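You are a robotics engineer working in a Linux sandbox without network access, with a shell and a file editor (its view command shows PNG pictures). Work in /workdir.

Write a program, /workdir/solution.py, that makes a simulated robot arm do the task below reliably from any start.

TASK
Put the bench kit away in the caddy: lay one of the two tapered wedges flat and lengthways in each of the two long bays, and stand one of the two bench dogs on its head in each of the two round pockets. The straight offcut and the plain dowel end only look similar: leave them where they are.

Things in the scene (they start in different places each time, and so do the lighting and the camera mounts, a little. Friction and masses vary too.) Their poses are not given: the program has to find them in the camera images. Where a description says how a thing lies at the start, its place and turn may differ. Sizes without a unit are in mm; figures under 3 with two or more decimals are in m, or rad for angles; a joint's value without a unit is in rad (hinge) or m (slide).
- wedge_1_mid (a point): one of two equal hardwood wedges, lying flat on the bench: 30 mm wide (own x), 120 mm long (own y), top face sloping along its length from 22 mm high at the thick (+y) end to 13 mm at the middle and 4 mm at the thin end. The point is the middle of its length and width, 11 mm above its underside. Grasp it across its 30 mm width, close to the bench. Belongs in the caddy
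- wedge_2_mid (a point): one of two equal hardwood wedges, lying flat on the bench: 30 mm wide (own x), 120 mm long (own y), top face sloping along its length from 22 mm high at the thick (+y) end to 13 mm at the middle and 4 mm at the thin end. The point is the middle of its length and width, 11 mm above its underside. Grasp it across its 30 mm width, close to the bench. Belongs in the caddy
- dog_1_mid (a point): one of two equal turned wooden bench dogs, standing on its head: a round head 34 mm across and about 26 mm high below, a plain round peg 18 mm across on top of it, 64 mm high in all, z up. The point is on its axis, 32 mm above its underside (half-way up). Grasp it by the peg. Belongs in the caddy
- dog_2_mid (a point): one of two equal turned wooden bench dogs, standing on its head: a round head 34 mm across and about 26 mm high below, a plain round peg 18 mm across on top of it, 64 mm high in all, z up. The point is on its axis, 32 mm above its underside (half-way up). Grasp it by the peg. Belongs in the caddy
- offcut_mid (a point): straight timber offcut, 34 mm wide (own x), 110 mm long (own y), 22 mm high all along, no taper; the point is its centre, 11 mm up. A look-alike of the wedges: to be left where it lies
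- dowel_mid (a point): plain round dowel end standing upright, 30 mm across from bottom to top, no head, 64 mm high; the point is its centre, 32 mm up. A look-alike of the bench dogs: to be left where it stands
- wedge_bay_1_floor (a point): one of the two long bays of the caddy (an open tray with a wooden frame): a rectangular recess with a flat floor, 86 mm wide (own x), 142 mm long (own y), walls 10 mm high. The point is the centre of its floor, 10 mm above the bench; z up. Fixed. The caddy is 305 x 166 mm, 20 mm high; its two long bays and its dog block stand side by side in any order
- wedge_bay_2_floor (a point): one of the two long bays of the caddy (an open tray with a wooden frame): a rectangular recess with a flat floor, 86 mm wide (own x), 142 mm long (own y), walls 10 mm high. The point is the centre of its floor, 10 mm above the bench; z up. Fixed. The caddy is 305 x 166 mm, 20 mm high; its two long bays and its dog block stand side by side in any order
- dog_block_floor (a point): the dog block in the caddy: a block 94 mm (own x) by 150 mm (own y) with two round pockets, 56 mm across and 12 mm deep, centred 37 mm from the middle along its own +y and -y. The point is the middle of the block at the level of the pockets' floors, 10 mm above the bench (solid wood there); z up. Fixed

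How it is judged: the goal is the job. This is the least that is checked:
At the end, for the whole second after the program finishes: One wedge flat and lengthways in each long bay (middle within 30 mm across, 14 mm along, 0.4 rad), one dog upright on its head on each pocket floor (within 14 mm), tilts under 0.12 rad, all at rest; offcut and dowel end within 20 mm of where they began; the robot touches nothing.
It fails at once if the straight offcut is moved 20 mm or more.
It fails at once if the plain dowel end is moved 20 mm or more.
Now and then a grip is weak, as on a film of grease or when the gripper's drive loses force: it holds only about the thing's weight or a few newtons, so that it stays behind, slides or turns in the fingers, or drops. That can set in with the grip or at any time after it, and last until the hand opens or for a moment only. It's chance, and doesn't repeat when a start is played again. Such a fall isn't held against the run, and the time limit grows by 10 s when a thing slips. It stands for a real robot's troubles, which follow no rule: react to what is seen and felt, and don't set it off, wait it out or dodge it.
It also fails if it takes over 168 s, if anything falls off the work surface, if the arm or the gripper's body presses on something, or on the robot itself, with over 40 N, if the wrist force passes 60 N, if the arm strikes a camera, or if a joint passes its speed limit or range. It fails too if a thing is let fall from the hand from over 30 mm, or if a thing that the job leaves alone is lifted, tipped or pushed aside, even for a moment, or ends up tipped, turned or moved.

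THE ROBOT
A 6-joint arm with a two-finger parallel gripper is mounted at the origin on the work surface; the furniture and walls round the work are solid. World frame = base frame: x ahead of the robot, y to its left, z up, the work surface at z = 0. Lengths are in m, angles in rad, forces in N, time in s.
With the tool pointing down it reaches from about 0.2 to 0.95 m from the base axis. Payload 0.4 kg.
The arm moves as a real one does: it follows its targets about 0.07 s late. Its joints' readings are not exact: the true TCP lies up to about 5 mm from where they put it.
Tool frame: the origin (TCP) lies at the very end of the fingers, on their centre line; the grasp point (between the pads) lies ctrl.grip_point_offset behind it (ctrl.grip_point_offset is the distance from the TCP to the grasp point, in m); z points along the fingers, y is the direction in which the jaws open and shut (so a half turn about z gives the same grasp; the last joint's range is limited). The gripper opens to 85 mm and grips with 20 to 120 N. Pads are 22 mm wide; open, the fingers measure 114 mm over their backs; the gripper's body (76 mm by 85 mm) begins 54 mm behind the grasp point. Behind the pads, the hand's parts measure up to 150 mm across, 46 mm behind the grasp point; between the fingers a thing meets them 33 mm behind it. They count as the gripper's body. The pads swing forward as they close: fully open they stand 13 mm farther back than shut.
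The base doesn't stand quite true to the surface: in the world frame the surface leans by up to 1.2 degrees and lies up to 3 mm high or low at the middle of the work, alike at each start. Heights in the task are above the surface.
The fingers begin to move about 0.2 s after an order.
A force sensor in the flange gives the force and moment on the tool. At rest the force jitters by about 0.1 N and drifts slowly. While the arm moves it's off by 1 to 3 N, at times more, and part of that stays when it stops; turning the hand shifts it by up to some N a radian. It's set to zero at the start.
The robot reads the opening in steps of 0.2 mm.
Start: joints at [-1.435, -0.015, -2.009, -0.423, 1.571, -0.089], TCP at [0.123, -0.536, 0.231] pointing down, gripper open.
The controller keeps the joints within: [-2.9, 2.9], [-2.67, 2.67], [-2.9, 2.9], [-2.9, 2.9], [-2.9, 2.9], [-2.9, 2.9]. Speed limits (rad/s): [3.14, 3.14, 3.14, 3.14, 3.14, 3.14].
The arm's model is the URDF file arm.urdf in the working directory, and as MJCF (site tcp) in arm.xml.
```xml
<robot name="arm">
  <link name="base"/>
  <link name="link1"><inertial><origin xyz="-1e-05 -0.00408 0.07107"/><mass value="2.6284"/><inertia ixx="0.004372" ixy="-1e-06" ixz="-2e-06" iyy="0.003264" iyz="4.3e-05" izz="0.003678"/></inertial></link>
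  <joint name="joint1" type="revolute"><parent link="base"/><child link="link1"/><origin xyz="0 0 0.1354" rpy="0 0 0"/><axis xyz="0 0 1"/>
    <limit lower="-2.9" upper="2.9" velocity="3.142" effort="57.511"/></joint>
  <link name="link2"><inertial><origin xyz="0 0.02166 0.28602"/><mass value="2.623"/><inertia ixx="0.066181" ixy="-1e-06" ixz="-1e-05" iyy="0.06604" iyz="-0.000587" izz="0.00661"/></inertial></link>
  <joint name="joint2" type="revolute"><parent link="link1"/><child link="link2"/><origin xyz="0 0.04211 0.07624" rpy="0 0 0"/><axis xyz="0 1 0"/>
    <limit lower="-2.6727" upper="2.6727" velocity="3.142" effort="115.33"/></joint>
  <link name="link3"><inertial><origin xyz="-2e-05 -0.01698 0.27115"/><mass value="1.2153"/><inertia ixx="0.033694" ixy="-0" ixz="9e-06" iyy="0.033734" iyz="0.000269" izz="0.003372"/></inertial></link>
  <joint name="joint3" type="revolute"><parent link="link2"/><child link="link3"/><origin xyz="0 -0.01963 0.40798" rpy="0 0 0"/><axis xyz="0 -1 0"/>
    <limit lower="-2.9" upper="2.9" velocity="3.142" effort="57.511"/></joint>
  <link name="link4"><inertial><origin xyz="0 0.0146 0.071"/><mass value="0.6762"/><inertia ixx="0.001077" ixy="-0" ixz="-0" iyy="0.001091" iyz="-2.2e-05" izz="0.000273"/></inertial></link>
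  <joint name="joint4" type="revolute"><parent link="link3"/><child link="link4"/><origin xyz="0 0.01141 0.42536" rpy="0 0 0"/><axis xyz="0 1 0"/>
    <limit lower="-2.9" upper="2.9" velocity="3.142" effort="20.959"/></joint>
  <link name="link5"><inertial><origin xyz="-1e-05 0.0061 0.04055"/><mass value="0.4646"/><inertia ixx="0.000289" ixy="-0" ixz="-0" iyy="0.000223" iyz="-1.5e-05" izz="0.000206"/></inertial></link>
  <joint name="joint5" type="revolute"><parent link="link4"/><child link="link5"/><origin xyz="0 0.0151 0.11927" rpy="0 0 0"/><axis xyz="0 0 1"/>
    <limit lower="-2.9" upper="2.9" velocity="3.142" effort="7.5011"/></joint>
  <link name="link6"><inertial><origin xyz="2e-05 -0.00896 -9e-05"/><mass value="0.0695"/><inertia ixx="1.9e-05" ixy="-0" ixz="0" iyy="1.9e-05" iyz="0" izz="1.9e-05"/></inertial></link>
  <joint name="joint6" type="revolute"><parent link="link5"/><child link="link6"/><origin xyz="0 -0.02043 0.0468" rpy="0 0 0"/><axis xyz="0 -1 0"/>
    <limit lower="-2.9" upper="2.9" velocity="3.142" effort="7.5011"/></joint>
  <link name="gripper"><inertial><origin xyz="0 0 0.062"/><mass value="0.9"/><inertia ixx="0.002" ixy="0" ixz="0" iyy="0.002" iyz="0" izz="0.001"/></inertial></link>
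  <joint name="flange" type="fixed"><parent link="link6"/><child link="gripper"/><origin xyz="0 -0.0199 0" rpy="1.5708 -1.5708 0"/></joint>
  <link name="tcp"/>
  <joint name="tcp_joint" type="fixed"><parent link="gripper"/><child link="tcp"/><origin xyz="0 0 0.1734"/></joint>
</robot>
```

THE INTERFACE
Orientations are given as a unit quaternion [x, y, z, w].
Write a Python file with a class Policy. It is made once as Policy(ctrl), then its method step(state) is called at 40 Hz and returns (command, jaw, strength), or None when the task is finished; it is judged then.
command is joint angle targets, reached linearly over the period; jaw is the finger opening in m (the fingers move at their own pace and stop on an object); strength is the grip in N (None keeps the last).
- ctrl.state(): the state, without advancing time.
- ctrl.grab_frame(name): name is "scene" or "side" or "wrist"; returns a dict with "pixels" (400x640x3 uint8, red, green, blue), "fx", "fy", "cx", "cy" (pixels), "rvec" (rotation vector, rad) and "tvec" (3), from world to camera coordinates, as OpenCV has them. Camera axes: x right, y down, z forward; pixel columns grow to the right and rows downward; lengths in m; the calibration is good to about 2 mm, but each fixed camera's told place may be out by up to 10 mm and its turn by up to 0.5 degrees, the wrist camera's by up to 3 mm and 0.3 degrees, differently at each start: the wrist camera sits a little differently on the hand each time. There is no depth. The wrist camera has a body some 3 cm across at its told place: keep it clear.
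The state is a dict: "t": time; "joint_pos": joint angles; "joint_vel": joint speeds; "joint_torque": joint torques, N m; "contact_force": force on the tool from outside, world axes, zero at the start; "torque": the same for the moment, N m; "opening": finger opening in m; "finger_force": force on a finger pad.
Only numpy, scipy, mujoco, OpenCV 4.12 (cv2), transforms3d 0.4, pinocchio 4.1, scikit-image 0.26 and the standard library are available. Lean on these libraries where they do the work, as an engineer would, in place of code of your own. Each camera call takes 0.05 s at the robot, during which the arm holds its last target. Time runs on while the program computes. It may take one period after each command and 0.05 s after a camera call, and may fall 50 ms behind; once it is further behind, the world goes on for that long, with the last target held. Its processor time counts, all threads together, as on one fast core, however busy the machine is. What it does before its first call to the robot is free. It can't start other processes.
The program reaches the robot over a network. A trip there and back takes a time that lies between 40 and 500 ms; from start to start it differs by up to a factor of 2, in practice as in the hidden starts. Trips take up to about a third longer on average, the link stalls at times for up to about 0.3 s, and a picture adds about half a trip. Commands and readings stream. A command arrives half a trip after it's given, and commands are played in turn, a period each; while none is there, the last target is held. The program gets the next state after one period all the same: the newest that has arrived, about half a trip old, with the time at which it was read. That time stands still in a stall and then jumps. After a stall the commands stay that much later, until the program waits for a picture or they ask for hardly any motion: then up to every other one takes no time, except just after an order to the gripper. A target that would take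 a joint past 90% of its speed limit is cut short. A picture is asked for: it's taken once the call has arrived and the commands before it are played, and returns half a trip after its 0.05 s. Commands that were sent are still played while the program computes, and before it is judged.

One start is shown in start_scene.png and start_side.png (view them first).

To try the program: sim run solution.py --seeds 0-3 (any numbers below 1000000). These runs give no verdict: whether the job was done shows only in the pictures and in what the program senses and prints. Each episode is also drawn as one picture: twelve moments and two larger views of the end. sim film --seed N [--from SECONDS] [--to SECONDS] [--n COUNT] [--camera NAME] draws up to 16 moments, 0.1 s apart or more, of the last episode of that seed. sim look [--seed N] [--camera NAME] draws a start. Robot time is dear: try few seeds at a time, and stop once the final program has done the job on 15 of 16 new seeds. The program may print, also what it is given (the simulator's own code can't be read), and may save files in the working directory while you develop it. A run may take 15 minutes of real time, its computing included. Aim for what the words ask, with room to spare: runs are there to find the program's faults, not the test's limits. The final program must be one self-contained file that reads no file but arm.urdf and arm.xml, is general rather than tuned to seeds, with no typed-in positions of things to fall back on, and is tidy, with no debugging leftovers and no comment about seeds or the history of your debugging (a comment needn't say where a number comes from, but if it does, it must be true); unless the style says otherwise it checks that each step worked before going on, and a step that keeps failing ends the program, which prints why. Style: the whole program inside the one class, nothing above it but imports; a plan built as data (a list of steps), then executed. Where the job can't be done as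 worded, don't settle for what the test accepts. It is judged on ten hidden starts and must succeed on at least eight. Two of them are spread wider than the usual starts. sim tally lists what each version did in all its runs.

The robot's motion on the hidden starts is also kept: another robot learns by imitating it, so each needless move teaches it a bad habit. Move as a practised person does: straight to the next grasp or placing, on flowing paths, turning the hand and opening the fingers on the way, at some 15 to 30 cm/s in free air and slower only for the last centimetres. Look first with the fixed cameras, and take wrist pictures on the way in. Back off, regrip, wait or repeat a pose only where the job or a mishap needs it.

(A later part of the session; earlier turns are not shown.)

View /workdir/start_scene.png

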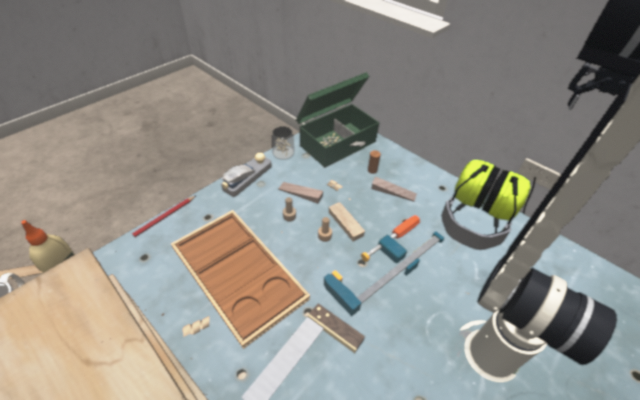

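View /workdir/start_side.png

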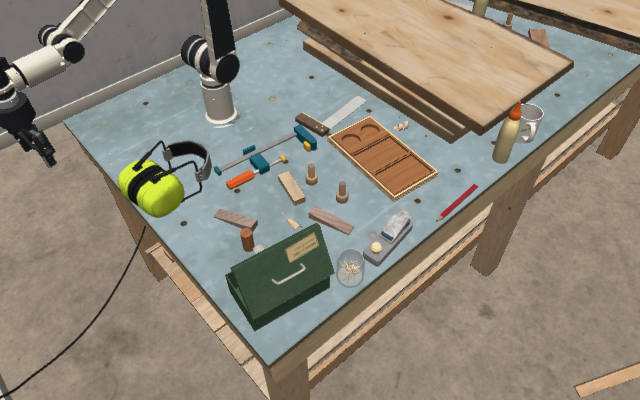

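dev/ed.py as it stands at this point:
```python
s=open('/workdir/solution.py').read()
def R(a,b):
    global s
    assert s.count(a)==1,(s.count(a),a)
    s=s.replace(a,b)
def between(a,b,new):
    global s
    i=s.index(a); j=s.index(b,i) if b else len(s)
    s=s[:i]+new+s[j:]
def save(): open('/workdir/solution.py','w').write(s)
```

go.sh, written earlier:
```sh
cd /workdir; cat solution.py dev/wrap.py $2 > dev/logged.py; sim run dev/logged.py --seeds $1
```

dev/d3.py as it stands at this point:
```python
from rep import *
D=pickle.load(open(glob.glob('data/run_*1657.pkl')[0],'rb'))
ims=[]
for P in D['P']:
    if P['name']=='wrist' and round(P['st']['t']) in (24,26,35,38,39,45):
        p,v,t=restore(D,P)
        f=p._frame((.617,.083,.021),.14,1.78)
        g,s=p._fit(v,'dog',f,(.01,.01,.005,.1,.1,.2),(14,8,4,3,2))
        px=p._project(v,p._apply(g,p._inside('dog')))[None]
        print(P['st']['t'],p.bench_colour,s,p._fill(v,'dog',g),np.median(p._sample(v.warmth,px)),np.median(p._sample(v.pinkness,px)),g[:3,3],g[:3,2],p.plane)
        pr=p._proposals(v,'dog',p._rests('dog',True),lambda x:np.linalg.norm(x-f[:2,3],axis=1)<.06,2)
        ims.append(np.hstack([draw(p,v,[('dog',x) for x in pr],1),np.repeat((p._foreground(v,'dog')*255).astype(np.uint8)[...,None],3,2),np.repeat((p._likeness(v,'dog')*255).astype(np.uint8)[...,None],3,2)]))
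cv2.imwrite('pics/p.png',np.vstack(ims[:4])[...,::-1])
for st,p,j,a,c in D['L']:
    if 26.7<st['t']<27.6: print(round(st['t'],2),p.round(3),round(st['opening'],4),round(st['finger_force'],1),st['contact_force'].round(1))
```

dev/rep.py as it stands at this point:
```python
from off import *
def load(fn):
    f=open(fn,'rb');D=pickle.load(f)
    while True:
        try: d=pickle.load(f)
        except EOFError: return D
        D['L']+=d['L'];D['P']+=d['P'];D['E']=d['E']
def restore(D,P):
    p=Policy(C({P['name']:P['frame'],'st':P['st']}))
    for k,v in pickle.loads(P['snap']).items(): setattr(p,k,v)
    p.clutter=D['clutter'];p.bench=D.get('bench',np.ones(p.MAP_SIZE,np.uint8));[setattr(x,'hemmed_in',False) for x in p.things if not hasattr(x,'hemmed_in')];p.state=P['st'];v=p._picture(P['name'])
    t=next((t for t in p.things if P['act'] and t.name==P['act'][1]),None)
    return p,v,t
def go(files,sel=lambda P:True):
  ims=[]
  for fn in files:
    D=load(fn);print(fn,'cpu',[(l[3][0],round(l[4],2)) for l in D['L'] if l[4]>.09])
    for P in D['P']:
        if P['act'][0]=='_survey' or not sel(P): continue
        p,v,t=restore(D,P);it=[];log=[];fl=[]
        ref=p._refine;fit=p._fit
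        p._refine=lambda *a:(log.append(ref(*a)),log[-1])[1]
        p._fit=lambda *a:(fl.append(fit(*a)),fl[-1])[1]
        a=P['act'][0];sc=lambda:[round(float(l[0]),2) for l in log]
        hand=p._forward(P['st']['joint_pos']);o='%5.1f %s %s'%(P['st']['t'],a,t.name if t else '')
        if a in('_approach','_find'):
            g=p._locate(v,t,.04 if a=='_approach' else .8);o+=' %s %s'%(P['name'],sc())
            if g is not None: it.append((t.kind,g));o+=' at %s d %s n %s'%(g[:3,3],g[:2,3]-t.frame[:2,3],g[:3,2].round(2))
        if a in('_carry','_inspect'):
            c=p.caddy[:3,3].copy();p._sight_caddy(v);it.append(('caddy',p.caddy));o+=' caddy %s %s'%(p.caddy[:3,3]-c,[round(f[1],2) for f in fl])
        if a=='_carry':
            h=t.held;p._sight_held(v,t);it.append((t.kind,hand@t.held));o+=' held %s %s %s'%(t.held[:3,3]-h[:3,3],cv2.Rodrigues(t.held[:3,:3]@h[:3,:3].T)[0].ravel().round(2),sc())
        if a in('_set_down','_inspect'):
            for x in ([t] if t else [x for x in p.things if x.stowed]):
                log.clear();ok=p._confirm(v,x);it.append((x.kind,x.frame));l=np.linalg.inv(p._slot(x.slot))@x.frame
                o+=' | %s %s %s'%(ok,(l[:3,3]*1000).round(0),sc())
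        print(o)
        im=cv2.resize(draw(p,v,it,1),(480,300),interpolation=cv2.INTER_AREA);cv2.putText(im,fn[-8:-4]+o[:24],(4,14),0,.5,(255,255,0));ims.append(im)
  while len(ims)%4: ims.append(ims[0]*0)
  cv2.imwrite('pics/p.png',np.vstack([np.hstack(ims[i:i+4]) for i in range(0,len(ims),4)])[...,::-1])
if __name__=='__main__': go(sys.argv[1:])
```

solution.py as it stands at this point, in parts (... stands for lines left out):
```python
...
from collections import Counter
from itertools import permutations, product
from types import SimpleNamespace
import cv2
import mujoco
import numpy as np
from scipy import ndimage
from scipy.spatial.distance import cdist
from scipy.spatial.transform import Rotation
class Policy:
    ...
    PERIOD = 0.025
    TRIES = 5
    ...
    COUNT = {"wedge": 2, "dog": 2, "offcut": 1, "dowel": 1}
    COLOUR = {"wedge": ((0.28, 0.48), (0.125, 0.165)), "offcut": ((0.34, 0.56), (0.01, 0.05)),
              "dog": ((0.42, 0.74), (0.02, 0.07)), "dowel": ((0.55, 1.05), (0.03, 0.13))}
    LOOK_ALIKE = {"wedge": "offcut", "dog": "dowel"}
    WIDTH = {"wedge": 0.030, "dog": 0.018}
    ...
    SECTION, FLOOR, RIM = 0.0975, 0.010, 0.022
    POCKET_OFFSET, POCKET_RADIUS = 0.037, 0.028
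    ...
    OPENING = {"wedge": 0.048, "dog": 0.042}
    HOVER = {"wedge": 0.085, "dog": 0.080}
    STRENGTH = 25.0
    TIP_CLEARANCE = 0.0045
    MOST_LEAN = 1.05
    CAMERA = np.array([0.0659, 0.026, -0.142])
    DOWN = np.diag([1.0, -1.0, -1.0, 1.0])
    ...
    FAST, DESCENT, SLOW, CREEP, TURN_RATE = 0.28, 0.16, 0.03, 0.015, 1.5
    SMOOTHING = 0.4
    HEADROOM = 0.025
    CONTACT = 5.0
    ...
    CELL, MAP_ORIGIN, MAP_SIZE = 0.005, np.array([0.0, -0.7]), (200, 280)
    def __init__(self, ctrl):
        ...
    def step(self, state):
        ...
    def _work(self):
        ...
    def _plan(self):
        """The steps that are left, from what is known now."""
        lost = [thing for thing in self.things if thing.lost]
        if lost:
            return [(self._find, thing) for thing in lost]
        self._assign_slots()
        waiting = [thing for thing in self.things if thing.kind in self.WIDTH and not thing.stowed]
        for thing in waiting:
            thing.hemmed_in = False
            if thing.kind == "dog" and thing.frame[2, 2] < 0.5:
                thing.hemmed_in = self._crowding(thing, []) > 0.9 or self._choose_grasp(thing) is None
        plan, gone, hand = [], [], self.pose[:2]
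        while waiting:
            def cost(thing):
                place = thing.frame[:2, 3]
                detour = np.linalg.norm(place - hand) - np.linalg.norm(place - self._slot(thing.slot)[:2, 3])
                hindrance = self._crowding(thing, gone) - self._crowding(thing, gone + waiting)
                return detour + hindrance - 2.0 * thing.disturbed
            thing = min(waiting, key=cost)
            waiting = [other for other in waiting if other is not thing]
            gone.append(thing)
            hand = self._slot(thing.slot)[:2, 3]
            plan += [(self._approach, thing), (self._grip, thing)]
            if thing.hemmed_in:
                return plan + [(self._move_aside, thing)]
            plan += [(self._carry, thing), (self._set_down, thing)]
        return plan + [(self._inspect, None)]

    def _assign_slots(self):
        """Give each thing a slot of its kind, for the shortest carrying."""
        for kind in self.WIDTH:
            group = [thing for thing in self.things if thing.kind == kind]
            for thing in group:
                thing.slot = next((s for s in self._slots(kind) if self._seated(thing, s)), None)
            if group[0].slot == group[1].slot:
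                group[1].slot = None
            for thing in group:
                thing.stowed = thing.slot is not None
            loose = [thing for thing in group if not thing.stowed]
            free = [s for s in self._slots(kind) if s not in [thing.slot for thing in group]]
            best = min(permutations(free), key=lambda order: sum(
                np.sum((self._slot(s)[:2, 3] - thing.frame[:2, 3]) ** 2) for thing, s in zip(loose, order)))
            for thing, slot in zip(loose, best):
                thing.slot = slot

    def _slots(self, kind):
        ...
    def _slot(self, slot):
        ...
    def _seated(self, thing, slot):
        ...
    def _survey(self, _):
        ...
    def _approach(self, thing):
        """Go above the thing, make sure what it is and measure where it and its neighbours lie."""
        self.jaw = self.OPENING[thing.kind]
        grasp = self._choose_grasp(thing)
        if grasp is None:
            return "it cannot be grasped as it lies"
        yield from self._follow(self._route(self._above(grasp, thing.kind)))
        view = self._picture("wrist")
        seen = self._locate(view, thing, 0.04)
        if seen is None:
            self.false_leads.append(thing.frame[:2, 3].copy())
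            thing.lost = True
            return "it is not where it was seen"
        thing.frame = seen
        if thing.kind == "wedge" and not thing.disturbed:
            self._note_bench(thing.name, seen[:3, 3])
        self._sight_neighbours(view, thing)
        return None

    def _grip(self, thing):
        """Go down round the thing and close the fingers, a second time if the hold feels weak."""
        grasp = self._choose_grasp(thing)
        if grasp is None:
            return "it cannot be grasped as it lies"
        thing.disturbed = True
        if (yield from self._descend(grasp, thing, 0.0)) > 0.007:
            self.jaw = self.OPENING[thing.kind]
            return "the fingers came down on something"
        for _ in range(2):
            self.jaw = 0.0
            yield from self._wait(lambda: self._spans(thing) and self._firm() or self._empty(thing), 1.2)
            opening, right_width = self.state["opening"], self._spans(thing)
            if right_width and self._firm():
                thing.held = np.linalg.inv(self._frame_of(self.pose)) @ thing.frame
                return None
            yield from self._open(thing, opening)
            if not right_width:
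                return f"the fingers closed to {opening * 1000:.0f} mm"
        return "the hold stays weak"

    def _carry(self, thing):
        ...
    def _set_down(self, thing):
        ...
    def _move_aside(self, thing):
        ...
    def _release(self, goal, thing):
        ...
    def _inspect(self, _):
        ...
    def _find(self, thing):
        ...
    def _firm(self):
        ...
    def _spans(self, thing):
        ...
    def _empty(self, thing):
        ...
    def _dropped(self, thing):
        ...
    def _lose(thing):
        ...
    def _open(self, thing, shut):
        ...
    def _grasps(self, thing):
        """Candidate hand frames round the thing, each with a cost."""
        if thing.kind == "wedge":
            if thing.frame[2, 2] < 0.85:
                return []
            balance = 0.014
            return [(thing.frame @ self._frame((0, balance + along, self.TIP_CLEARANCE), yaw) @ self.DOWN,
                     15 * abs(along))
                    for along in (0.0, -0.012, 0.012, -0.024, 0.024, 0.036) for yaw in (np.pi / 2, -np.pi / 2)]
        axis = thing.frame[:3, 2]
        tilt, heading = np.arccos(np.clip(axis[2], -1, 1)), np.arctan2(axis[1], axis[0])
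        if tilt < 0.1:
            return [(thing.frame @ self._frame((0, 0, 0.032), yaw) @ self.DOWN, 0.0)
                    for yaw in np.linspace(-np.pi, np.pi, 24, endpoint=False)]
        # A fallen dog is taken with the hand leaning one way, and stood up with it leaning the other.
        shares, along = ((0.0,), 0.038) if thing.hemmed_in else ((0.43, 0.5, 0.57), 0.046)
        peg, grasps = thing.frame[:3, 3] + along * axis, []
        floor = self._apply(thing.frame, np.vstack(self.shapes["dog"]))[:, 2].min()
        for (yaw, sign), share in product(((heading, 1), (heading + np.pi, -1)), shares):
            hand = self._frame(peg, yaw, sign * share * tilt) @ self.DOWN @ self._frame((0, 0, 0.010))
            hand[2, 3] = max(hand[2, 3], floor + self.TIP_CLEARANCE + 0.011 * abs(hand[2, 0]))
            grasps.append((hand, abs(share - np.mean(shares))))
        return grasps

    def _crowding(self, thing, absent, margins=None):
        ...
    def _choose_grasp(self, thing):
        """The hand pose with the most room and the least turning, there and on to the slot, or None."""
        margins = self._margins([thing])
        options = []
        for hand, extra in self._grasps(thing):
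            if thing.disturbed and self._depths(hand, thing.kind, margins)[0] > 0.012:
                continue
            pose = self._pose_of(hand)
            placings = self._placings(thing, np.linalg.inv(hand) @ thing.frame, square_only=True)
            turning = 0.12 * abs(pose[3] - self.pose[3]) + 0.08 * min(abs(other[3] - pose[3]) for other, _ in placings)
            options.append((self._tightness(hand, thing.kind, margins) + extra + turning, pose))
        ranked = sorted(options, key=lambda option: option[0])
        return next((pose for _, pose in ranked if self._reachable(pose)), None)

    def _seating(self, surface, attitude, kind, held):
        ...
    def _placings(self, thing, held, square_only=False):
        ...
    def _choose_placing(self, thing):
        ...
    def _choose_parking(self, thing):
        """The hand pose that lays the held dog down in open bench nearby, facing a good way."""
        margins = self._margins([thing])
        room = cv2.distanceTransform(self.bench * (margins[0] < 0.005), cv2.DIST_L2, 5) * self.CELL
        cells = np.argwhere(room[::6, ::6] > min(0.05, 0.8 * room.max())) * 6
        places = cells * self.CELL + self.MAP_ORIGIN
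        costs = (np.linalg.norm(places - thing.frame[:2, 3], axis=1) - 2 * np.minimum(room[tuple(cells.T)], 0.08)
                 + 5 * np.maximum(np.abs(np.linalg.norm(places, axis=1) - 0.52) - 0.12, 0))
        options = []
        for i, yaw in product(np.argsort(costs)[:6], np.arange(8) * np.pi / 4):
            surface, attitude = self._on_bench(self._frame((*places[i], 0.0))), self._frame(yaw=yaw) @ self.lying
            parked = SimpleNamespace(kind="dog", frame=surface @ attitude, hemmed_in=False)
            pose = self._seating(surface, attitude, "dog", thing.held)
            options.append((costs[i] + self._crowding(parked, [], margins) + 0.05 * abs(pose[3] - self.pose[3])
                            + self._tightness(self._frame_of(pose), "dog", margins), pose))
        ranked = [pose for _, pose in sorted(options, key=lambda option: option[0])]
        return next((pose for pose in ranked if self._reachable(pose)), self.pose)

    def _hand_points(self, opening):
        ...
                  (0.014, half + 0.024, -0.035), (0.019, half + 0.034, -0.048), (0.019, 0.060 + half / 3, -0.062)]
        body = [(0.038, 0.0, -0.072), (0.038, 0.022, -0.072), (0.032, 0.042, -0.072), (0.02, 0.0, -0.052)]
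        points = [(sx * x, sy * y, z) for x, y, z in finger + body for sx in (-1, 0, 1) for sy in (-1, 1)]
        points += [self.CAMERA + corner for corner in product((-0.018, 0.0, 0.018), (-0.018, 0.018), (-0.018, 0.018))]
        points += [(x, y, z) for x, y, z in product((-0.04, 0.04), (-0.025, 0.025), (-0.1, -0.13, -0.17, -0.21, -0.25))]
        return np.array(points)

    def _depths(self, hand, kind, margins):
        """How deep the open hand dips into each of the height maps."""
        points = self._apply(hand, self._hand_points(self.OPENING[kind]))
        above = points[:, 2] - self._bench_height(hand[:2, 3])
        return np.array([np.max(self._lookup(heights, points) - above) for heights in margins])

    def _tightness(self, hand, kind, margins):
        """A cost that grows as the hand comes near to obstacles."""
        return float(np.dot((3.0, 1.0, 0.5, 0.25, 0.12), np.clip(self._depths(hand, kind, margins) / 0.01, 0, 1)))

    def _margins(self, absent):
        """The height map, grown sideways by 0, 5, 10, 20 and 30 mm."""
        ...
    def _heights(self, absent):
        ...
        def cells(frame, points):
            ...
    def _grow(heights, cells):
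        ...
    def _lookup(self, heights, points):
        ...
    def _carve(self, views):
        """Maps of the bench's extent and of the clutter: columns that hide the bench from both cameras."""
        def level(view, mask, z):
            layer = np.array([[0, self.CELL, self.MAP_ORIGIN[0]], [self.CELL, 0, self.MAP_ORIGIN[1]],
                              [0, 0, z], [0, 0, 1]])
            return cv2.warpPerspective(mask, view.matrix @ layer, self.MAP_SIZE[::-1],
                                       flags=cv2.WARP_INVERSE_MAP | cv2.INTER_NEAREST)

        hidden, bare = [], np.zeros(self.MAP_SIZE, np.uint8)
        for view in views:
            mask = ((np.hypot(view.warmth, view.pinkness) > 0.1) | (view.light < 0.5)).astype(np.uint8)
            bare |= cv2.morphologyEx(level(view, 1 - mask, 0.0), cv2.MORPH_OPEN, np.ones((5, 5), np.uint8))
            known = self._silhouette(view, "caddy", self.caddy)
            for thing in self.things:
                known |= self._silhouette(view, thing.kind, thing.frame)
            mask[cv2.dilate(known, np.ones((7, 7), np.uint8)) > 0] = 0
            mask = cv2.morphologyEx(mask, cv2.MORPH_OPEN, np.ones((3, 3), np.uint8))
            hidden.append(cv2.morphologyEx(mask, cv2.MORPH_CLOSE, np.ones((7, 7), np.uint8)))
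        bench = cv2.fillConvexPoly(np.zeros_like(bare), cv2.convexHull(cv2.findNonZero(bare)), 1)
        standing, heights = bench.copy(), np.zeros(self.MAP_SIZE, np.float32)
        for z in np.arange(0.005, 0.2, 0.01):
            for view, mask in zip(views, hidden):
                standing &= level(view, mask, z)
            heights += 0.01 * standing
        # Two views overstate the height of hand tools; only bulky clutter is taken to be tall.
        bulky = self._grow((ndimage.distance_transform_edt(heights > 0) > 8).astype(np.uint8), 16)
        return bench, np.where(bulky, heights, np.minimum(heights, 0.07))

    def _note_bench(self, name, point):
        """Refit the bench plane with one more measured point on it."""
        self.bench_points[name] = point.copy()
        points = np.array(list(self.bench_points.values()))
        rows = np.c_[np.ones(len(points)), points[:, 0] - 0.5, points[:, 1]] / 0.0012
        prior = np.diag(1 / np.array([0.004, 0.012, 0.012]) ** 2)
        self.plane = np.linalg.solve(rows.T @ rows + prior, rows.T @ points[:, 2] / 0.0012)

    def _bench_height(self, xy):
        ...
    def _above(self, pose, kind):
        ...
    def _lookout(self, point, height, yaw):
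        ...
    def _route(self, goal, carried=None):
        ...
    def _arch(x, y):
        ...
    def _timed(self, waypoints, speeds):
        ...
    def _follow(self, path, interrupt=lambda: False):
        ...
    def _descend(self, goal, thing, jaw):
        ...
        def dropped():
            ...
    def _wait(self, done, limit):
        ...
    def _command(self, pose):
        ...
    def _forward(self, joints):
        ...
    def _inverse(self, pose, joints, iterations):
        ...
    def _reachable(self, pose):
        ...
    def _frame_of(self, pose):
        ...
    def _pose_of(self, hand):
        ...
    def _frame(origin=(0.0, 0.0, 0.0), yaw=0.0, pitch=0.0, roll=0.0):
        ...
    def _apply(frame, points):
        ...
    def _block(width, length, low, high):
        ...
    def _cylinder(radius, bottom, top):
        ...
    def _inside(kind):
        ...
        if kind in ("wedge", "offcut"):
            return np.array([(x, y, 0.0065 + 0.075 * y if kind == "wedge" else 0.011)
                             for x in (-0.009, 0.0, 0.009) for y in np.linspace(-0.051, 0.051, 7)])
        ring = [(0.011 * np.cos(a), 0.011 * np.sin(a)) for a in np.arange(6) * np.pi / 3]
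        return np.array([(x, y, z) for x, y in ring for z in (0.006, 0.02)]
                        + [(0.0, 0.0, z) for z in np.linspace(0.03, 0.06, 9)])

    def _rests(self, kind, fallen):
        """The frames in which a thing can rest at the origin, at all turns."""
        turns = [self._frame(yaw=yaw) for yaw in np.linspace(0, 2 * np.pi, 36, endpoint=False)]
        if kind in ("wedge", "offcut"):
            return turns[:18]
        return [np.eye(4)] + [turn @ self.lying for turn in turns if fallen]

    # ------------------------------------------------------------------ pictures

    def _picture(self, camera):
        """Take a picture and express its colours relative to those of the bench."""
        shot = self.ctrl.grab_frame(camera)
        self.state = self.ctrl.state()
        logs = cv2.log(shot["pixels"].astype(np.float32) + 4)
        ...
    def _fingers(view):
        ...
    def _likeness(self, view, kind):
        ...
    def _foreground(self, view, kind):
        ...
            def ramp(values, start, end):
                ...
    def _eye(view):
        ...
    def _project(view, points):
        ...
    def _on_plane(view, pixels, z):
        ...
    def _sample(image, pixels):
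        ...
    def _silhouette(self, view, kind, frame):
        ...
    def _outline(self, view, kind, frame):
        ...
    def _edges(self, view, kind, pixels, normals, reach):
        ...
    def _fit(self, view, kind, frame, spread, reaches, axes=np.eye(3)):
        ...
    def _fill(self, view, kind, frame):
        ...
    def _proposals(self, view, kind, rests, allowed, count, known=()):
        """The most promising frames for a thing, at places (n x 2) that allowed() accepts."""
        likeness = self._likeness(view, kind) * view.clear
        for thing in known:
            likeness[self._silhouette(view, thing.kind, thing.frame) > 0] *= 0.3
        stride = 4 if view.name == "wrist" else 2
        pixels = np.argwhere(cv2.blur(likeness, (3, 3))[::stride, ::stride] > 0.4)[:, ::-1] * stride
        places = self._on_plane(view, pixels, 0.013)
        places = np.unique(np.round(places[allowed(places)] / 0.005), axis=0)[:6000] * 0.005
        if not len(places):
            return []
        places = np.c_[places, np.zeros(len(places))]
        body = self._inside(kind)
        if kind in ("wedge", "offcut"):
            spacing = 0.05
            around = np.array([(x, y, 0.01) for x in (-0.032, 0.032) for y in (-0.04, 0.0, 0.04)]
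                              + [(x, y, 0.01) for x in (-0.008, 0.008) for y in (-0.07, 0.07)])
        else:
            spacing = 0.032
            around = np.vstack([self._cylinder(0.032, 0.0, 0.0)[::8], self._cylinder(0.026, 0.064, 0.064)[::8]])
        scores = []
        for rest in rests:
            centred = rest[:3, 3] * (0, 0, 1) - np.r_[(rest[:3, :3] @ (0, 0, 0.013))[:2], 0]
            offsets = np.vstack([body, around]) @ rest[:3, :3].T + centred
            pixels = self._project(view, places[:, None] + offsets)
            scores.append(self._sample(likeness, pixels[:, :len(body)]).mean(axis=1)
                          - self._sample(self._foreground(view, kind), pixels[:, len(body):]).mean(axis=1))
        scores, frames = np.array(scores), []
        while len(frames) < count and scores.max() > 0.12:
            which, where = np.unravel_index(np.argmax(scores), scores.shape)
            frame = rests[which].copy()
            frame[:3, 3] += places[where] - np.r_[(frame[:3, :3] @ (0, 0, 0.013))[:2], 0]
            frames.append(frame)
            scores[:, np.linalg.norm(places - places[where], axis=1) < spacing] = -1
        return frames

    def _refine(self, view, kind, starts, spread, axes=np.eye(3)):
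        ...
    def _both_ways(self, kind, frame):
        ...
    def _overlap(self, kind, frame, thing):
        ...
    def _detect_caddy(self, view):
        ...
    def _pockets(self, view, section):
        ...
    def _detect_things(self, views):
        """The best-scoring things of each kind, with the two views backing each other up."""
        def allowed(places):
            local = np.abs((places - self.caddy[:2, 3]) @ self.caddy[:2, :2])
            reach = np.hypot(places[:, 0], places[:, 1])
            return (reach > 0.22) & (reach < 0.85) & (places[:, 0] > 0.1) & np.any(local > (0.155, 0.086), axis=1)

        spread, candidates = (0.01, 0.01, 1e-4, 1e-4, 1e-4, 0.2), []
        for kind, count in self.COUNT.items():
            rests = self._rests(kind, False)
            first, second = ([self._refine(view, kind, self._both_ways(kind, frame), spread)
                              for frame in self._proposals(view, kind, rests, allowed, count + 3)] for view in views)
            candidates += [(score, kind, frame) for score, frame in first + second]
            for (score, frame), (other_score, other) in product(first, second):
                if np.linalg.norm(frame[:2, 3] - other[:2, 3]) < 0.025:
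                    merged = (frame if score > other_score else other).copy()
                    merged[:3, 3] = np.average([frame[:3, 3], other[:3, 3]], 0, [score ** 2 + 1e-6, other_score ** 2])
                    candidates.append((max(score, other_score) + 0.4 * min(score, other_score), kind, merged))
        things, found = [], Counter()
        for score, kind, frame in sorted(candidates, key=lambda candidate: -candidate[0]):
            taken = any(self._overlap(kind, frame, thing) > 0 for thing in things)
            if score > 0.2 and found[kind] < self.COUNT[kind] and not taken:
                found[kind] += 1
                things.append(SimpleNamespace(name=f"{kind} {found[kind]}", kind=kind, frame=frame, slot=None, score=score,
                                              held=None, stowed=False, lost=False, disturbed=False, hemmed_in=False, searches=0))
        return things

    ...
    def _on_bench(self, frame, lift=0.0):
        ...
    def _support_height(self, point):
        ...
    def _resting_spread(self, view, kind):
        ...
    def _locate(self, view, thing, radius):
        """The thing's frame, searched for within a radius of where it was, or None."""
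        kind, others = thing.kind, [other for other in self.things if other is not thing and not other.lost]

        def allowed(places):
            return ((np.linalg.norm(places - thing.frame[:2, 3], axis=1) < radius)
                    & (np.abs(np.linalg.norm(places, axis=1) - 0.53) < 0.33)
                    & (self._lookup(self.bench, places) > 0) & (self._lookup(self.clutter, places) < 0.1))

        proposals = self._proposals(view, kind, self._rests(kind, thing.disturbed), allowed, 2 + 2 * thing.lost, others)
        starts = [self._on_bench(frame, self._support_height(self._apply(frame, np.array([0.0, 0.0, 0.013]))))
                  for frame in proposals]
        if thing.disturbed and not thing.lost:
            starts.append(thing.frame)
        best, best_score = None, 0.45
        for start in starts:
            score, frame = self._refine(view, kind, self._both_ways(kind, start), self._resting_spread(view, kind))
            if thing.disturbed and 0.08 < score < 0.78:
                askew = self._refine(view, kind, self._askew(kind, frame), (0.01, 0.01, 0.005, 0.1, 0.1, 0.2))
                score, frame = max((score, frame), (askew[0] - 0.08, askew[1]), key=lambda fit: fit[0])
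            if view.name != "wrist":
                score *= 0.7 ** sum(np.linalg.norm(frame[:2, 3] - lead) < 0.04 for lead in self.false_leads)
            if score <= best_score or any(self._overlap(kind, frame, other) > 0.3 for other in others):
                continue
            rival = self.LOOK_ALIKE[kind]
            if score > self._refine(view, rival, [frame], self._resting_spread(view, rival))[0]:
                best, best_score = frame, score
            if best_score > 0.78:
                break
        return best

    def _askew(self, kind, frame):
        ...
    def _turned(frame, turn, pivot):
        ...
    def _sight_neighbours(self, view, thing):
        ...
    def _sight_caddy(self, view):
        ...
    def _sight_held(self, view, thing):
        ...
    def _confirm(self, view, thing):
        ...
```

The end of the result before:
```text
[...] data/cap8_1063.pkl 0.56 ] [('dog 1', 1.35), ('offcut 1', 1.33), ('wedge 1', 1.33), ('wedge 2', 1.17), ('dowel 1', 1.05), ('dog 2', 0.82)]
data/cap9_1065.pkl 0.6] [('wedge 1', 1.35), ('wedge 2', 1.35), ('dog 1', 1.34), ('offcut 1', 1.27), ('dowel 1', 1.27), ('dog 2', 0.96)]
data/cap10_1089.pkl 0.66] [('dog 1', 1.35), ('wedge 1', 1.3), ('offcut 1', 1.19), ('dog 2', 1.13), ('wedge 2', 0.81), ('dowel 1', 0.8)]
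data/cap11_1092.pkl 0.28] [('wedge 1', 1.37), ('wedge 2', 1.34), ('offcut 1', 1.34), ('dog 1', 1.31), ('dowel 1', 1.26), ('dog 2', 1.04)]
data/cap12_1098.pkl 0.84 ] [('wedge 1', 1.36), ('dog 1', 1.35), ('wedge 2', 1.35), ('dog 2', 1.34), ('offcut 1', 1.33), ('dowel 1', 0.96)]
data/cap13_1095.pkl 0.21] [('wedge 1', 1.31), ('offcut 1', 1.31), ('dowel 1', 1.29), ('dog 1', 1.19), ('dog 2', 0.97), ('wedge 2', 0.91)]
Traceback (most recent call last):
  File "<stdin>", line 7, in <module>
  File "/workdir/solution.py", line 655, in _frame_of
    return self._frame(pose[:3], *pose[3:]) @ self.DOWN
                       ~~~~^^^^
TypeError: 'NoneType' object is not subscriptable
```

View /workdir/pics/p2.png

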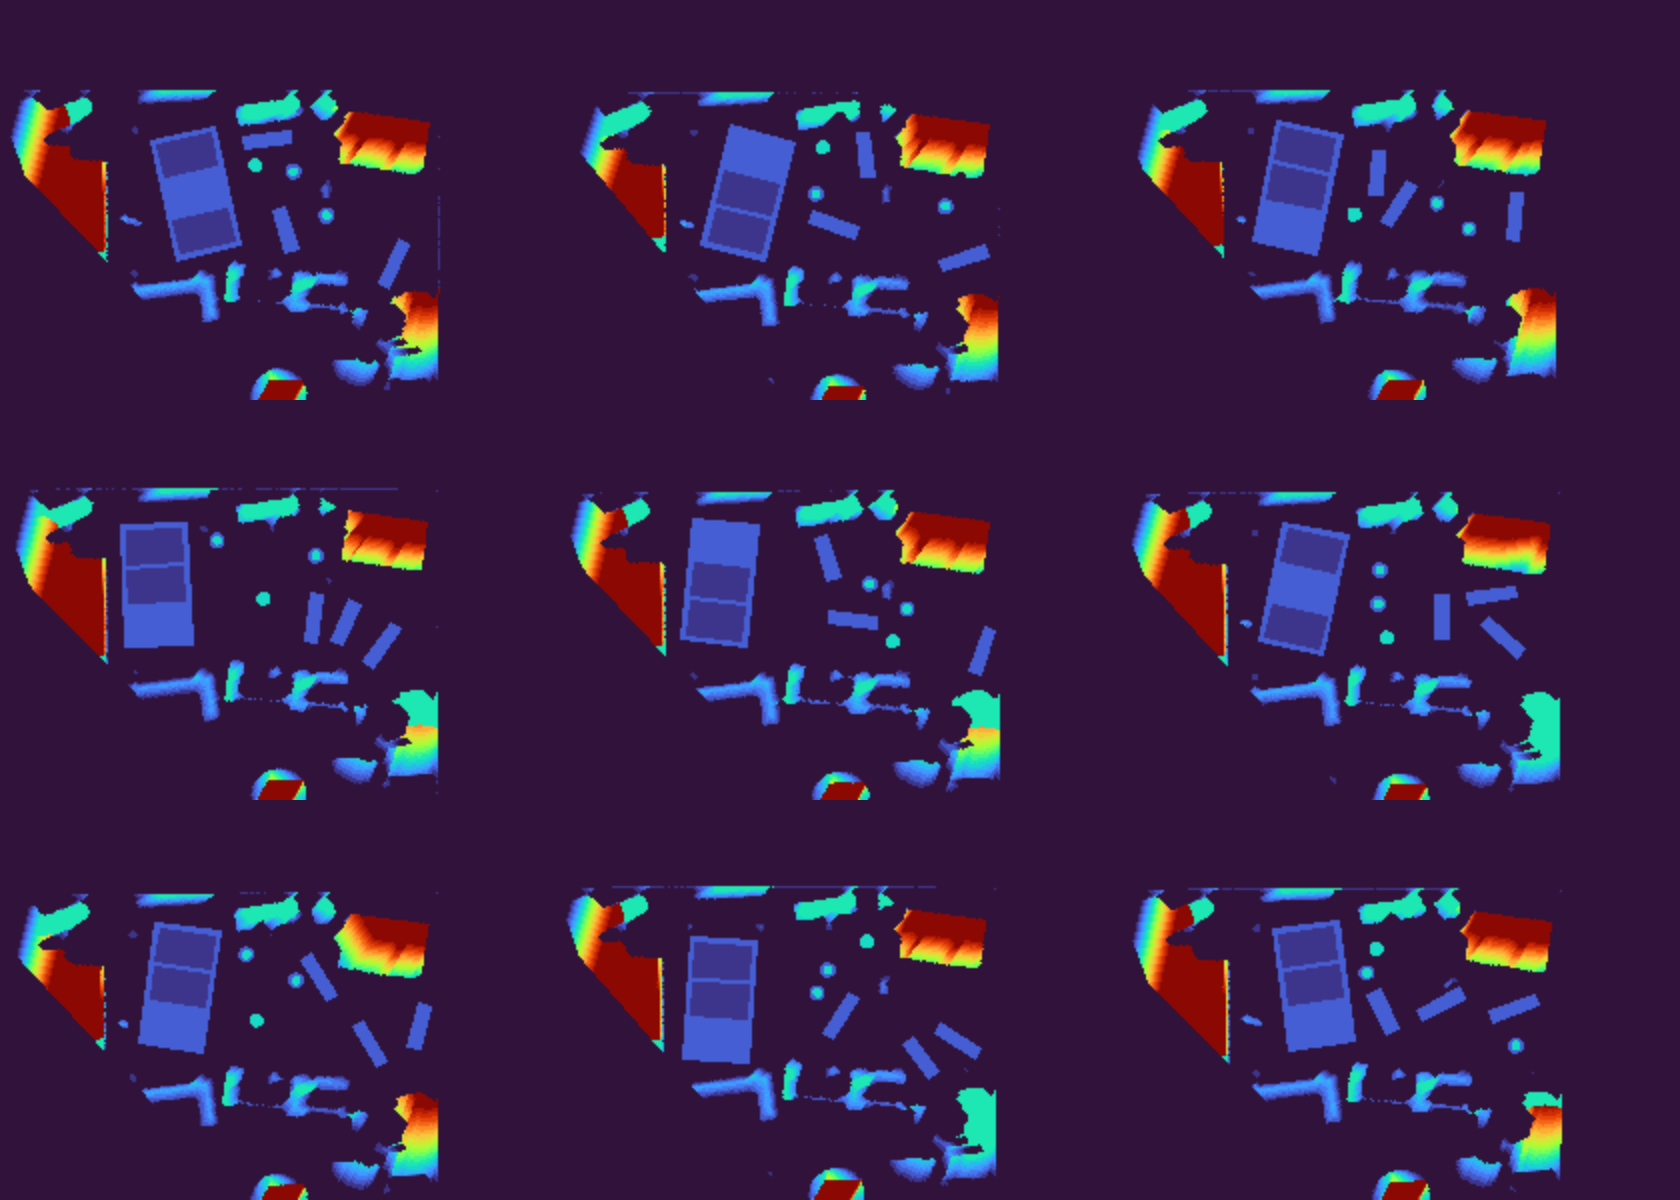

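```bash
cd /workdir; python3 - <<'E'
import sys; sys.path.insert(0,'dev')
from ed import *
between("        # Two views overstate","    def _note_bench","        return bench, heights\n\n")
R('''            if thing.disturbed and self._depths(hand, thing.kind, margins)[0] > 0.012:
''','''            if thing.disturbed and self._depths(hand, thing.kind, margins, 0.01)[0] > 0.012:
''')
R('''    def _depths(self, hand, kind, margins):
        """How deep the open hand dips into each of the height maps."""
        points = self._apply(hand, self._hand_points(self.OPENING[kind]))
''','''    def _depths(self, hand, kind, margins, length=np.inf):
        """How deep the open hand, up to a length from its tips, dips into each of the height maps."""
        points = self._hand_points(self.OPENING[kind])
        points = self._apply(hand, points[points[:, 2] > -length])
''')
between("    def _rests(","    # ------------------------------------------------------------------ pictures",'''    def _rests(self, kind, fallen=False):
        """The frames in which a thing can rest at the origin, at all turns that look different."""
        turns = [self._frame(yaw=yaw) for yaw in np.linspace(0, 2 * np.pi, 36, endpoint=False)]
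        if kind in ("wedge", "offcut"):
            return turns[:18]
        return [turn @ self.lying for turn in turns] if fallen else turns[:1]

''')
R("self._rests(kind, False)","self._rests(kind)")
R('''        proposals = self._proposals(view, kind, self._rests(kind, thing.disturbed), allowed, 2 + 2 * thing.lost, others)
''','''        proposals = [frame for fallen in ((False, True) if kind == "dog" and thing.disturbed else (False,))
                     for frame in self._proposals(view, kind, self._rests(kind, fallen), allowed, 2 + thing.lost, others)]
''')
R('''        else:
            spacing = 0.032
''','''        elif rests[0][2, 2] < 0.5:
            spacing = 0.032
            around = np.array([(0.0, side * y, z) for side in (-1, 1) for y, z in ((0.028, 0.012), (0.02, 0.04), (0.02, 0.055))]
                              + [(0.0, 0.0, -0.014)])
        else:
            spacing = 0.032
''')
save()
E
python3 - <<'E'
import sys,glob; sys.path.insert(0,'dev')
from rep import *
go(sorted(glob.glob('data/run_*1657*')),lambda P:P['act'][0]=='_find')
D=load(glob.glob('data/run_*1657.pkl')[0]);P=[P for P in D['P'] if round(P['st']['t'])==29][0]
p,v,t=restore(D,P);print([(a.__name__,x and x.name) for a,x in p._plan()],p._crowding(t,[]));g=p._choose_grasp(t);print(g,[p._depths(h,'dog',p._margins([t]),.01) for h,_ in p._grasps(t)])
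t.held=np.linalg.inv(p._frame_of(g))@t.frame;t0=time.time();print(p._choose_parking(t),time.time()-t0)
E
```

```text
data/run_1799220336_1657.pkl cpu [('_approach', 0.54), ('_approach', 0.23), ('_approach', 0.15), ('_approach', 0.28), ('_find', 0.46), ('_approach', 0.13), ('_approach', 0.14), ('_approach', 0.13), ('_approach', 0.13)]
  7.3 _find wedge 2 wrist [0.96, 0.08] at [ 0.3804 -0.031  -0.0038] d [-0.0242 -0.0039] n [-0.   -0.01  1.  ]
 19.1 _find dog 2 wrist [0.97, 0.5] at [ 0.536  -0.0588 -0.0023] d [-0.0061 -0.0073] n [-0.   -0.01  1.  ]
 23.8 _find dog 2 wrist [0.4, 0.52, 0.08, 0.13, 0.1, 0.11, 0.79, 0.28] at [0.6112 0.0831 0.0208] d [ 0.0327 -0.0173] n [ 0.97  0.13 -0.18]
 24.1 _find dog 2 scene [0.07, 0.09, 0.17, 0.18, 0.25, 0.77, 0.78, 0.62, 0.18, 0.35, 0.08, 0.13] at [0.6149 0.0843 0.0208] d [ 0.0363 -0.0162] n [ 0.97  0.14 -0.18]
 39.1 _find dog 2 wrist [0.33, 0.33, 0.09, 0.19, 0.16, 0.23, 0.78, 0.26] at [0.618  0.0825 0.0211] d [ 0.0016 -0.0005] n [ 0.97  0.14 -0.18]
 39.4 _find dog 2 scene [0.08, 0.24, 0.09, 0.17, 0.18, 0.25, 0.77, 0.78, 0.63, 0.31, 0.34, 0.09, 0.13]
 39.6 _find dog 2 side [0.31, 0.44, 0.26, 0.24, 0.27, 0.28, 0.74, 0.75, 0.48, 0.12, 0.22, 0.34, 0.36] at [0.6154 0.0834 0.0208] d [-0.0011  0.0003] n [ 0.97  0.15 -0.18]
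 41.3 _find dog 2 wrist [0.45, 0.4, 0.37, 0.15, 0.19, 0.28, 0.35, 0.81, 0.34] at [0.6133 0.0819 0.0209] d [-0.0031 -0.0011] n [ 0.97  0.13 -0.18]
 43.9 _find dog 2 wrist [0.37, 0.37, 0.08, 0.15, 0.17, 0.22, 0.77, 0.85, 0.28, 0.19, 0.21, 0.09, 0.17] at [0.6167 0.0824 0.0197] d [0.0041 0.0006] n [ 0.98  0.14 -0.12]
 46.0 _find dog 2 wrist [0.35, 0.3, 0.08, 0.12, 0.22, 0.79, 0.28] at [0.6179 0.0824 0.0214] d [ 0.0003 -0.0003] n [ 0.97  0.14 -0.18]
 48.0 _find dog 2 wrist [0.31, 0.33, 0.06, 0.12, 0.22, 0.79, 0.25] at [0.618  0.0826 0.0213] d [0.001  0.0003] n [ 0.97  0.13 -0.18]
[('_approach', 'dog 2'), ('_grip', 'dog 2'), ('_move_aside', 'dog 2')] 4.87
None [array([0.013 , 0.013 , 0.013 , 0.0458, 0.0758]), array([0.013 , 0.013 , 0.013 , 0.0458, 0.0758])]
Traceback (most recent call last):
  File "<stdin>", line 6, in <module>
  File "/workdir/solution.py", line 654, in _frame_of
    return self._frame(pose[:3], *pose[3:]) @ self.DOWN
                       ~~~~^^^^
TypeError: 'NoneType' object is not subscriptable
```

```bash
cd /workdir; python3 - <<'E'
import sys,re; sys.path.insert(0,'dev')
import ed
from ed import *
between('''        for thing in waiting:
            thing.hemmed_in = False''','''        plan, gone, hand''','''        for thing in waiting:
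            self._size_up(thing)
''')
R('''    def _assign_slots(''','''    def _size_up(self, thing):
        """In a tight spot the fingers open less, and a fallen dog is moved aside before it is stood up."""
        thing.opening, thing.hemmed_in = self.OPENING[thing.kind], False
        fallen = thing.kind == "dog" and thing.frame[2, 2] < 0.5
        if self._crowding(thing, []) > 0.9 or fallen and self._choose_grasp(thing) is None:
            thing.opening, thing.hemmed_in = self.WIDTH[thing.kind] + 0.013, fallen

    def _assign_slots(''')
s=ed.s
a,b=s.split("    def _assign_slots(")
b=b.replace("self.OPENING[thing.kind]","thing.opening").replace("self.OPENING[kind]","opening")
b=b.replace("def _depths(self, hand, kind,","def _depths(self, hand, opening,").replace("def _tightness(self, hand, kind,","def _tightness(self, hand, opening,").replace("self._depths(hand, kind,","self._depths(hand, opening,")
b=re.sub(r'(_tightness|_depths)\((hand|self._frame_of\(\w+\)), (thing.kind|"dog")',r'\1(\2, thing.opening',b)
b=b.replace('frame=surface @ attitude, hemmed_in=False)','frame=surface @ attitude, hemmed_in=False, opening=self.OPENING["dog"])')
b=b.replace("hemmed_in=False, searches=0))","hemmed_in=False, searches=0, opening=None))")
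ed.s=a+"    def _assign_slots("+b
R('''        shares, along = ((0.0,), 0.038) if thing.hemmed_in else ((0.43, 0.5, 0.57), 0.046)
        peg, grasps = thing.frame[:3, 3] + along * axis, []
''','''        shares, holds = ((0.0,), (0.038, 0.046)) if thing.hemmed_in else ((0.43, 0.5, 0.57), (0.046,))
        grasps = []
''')
R('''        for (yaw, sign), share in product(((heading, 1), (heading + np.pi, -1)), shares):
''','''        for (yaw, sign), share, along in product(((heading, 1), (heading + np.pi, -1)), shares, holds):
            peg = thing.frame[:3, 3] + along * axis
''')
save()
E
grep -n "OPENING\|_tightness(\|_depths(" solution.py
sed -i "s/if not hasattr(x,'hemmed_in')\];/if not hasattr(x,'hemmed_in')];[setattr(x,'opening',.045) for x in p.things if not hasattr(x,'opening')];/" dev/rep.py
python3 - <<'E'
import sys,glob; sys.path.insert(0,'dev')
from rep import *
D=load(glob.glob('data/run_*1657.pkl')[0]);P=[P for P in D['P'] if round(P['st']['t'])==29][0]
p,v,t=restore(D,P);print([(a.__name__,x and x.name) for a,x in p._plan()],p._crowding(t,[]));g=p._choose_grasp(t);print(g)
t.held=np.linalg.inv(p._frame_of(g))@t.frame;t0=time.time();print(p._choose_parking(t),time.time()-t0)
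E
mv data/run_* old/; bash dev/go.sh 3-5 dev/drop.py
```

```text
38:    OPENING = {"wedge": 0.048, "dog": 0.042}
135:        thing.opening, thing.hemmed_in = self.OPENING[thing.kind], False
351:        return min((self._tightness(hand, thing.opening, margins) + extra for hand, extra in self._grasps(thing)),
359:            if thing.disturbed and self._depths(hand, thing.opening, margins, 0.01)[0] > 0.012:
364:            options.append((self._tightness(hand, thing.opening, margins) + extra + turning, pose))
390:        options = [(self._tightness(self._frame_of(pose), thing.opening, margins) + penalty
406:            parked = SimpleNamespace(kind="dog", frame=surface @ attitude, hemmed_in=False, opening=self.OPENING["dog"])
409:                            + self._tightness(self._frame_of(pose), thing.opening, margins), pose))
424:    def _depths(self, hand, opening, margins, length=np.inf):
431:    def _tightness(self, hand, opening, margins):
433:        return float(np.dot((3.0, 1.0, 0.5, 0.25, 0.12), np.clip(self._depths(hand, opening, margins) / 0.01, 0, 1)))
593:        doubt = self._depths(self._frame_of(goal), thing.opening, self._margins([thing]))[1]
[('_approach', 'dog 2'), ('_grip', 'dog 2'), ('_move_aside', 'dog 2')] 2.4046832932478353
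[0.6618 0.0895 0.0042 0.1384 0.     0.    ]
[ 0.5722  0.1419  0.0049  0.7893 -0.036  -0.0132] 0.07439875602722168
seed 3: ran (58.82 s, 1.29 s of it while the program computed)
  peaks (forces smoothed over 0.04 s; joint_speed as a share of its limit): {'wrist_N': 2.62, 'joint_speed': 0.57}
  printed:
    /workdir/data/run_1799220765_1978.pkl
    DROP wedge 2 6.5
    t=7.3 carry (wedge 2) failed: it slipped out of the fingers
    DROP wedge 1 26.4
    t=27.3 carry (wedge 1) failed: it slipped out of the fingers
    DROP dog 2 40.5
    t=41.2 carry (dog 2) failed: it slipped out of the fingers
    t=54.8 set_down (dog 2) failed: it is not seated in its slot
    The kit is in the caddy.
seed 4: ran (61.08 s, 1.52 s of it while the program computed)
  peaks (forces smoothed over 0.04 s; joint_speed as a share of its limit): {'wrist_N': 16.13, 'joint_speed': 0.57}
  printed:
    /workdir/data/run_1799220765_1979.pkl
    DROP wedge 1 5.2
    t=6.1 carry (wedge 1) failed: it slipped out of the fingers
    DROP dog 2 18.5
    t=19.8 set_down (dog 2) failed: it slipped out of the fingers
    DROP wedge 2 39.6
    t=40.5 carry (wedge 2) failed: it slipped out of the fingers
    DROP dog 1 51.4
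    t=52.1 carry (dog 1) failed: it slipped out of the fingers
    The kit is in the caddy.
seed 5: ran (33.02 s, 2.38 s of it while the program computed)
  peaks (forces smoothed over 0.04 s; joint_speed as a share of its limit): {'wrist_N': 3.98, 'joint_speed': 0.51}
  printed:
    /workdir/data/run_1799220765_1982.pkl
    DROP wedge 2 5.8
    t=6.6 carry (wedge 2) failed: it slipped out of the fingers
    DROP dog 2 18.6
    t=19.4 carry (dog 2) failed: it slipped out of the fingers
    t=20.8 find (dog 2) failed: it is nowhere to be seen
    t=22.6 find (dog 2) failed: it is nowhere to be seen
    t=25.5 find (dog 2) failed: it is nowhere to be seen
    t=28.6 find (dog 2) failed: it is nowhere to be seen
    t=31.6 Giving up: find (dog 2) keeps failing: it is nowhere to be seen
seed 3 drawn, picture: /workdir/pics/film_24_3.png
seed 4 drawn, picture: /workdir/pics/film_24_4.png
seed 5 drawn, picture: /workdir/pics/film_24_5.png
3 run
```

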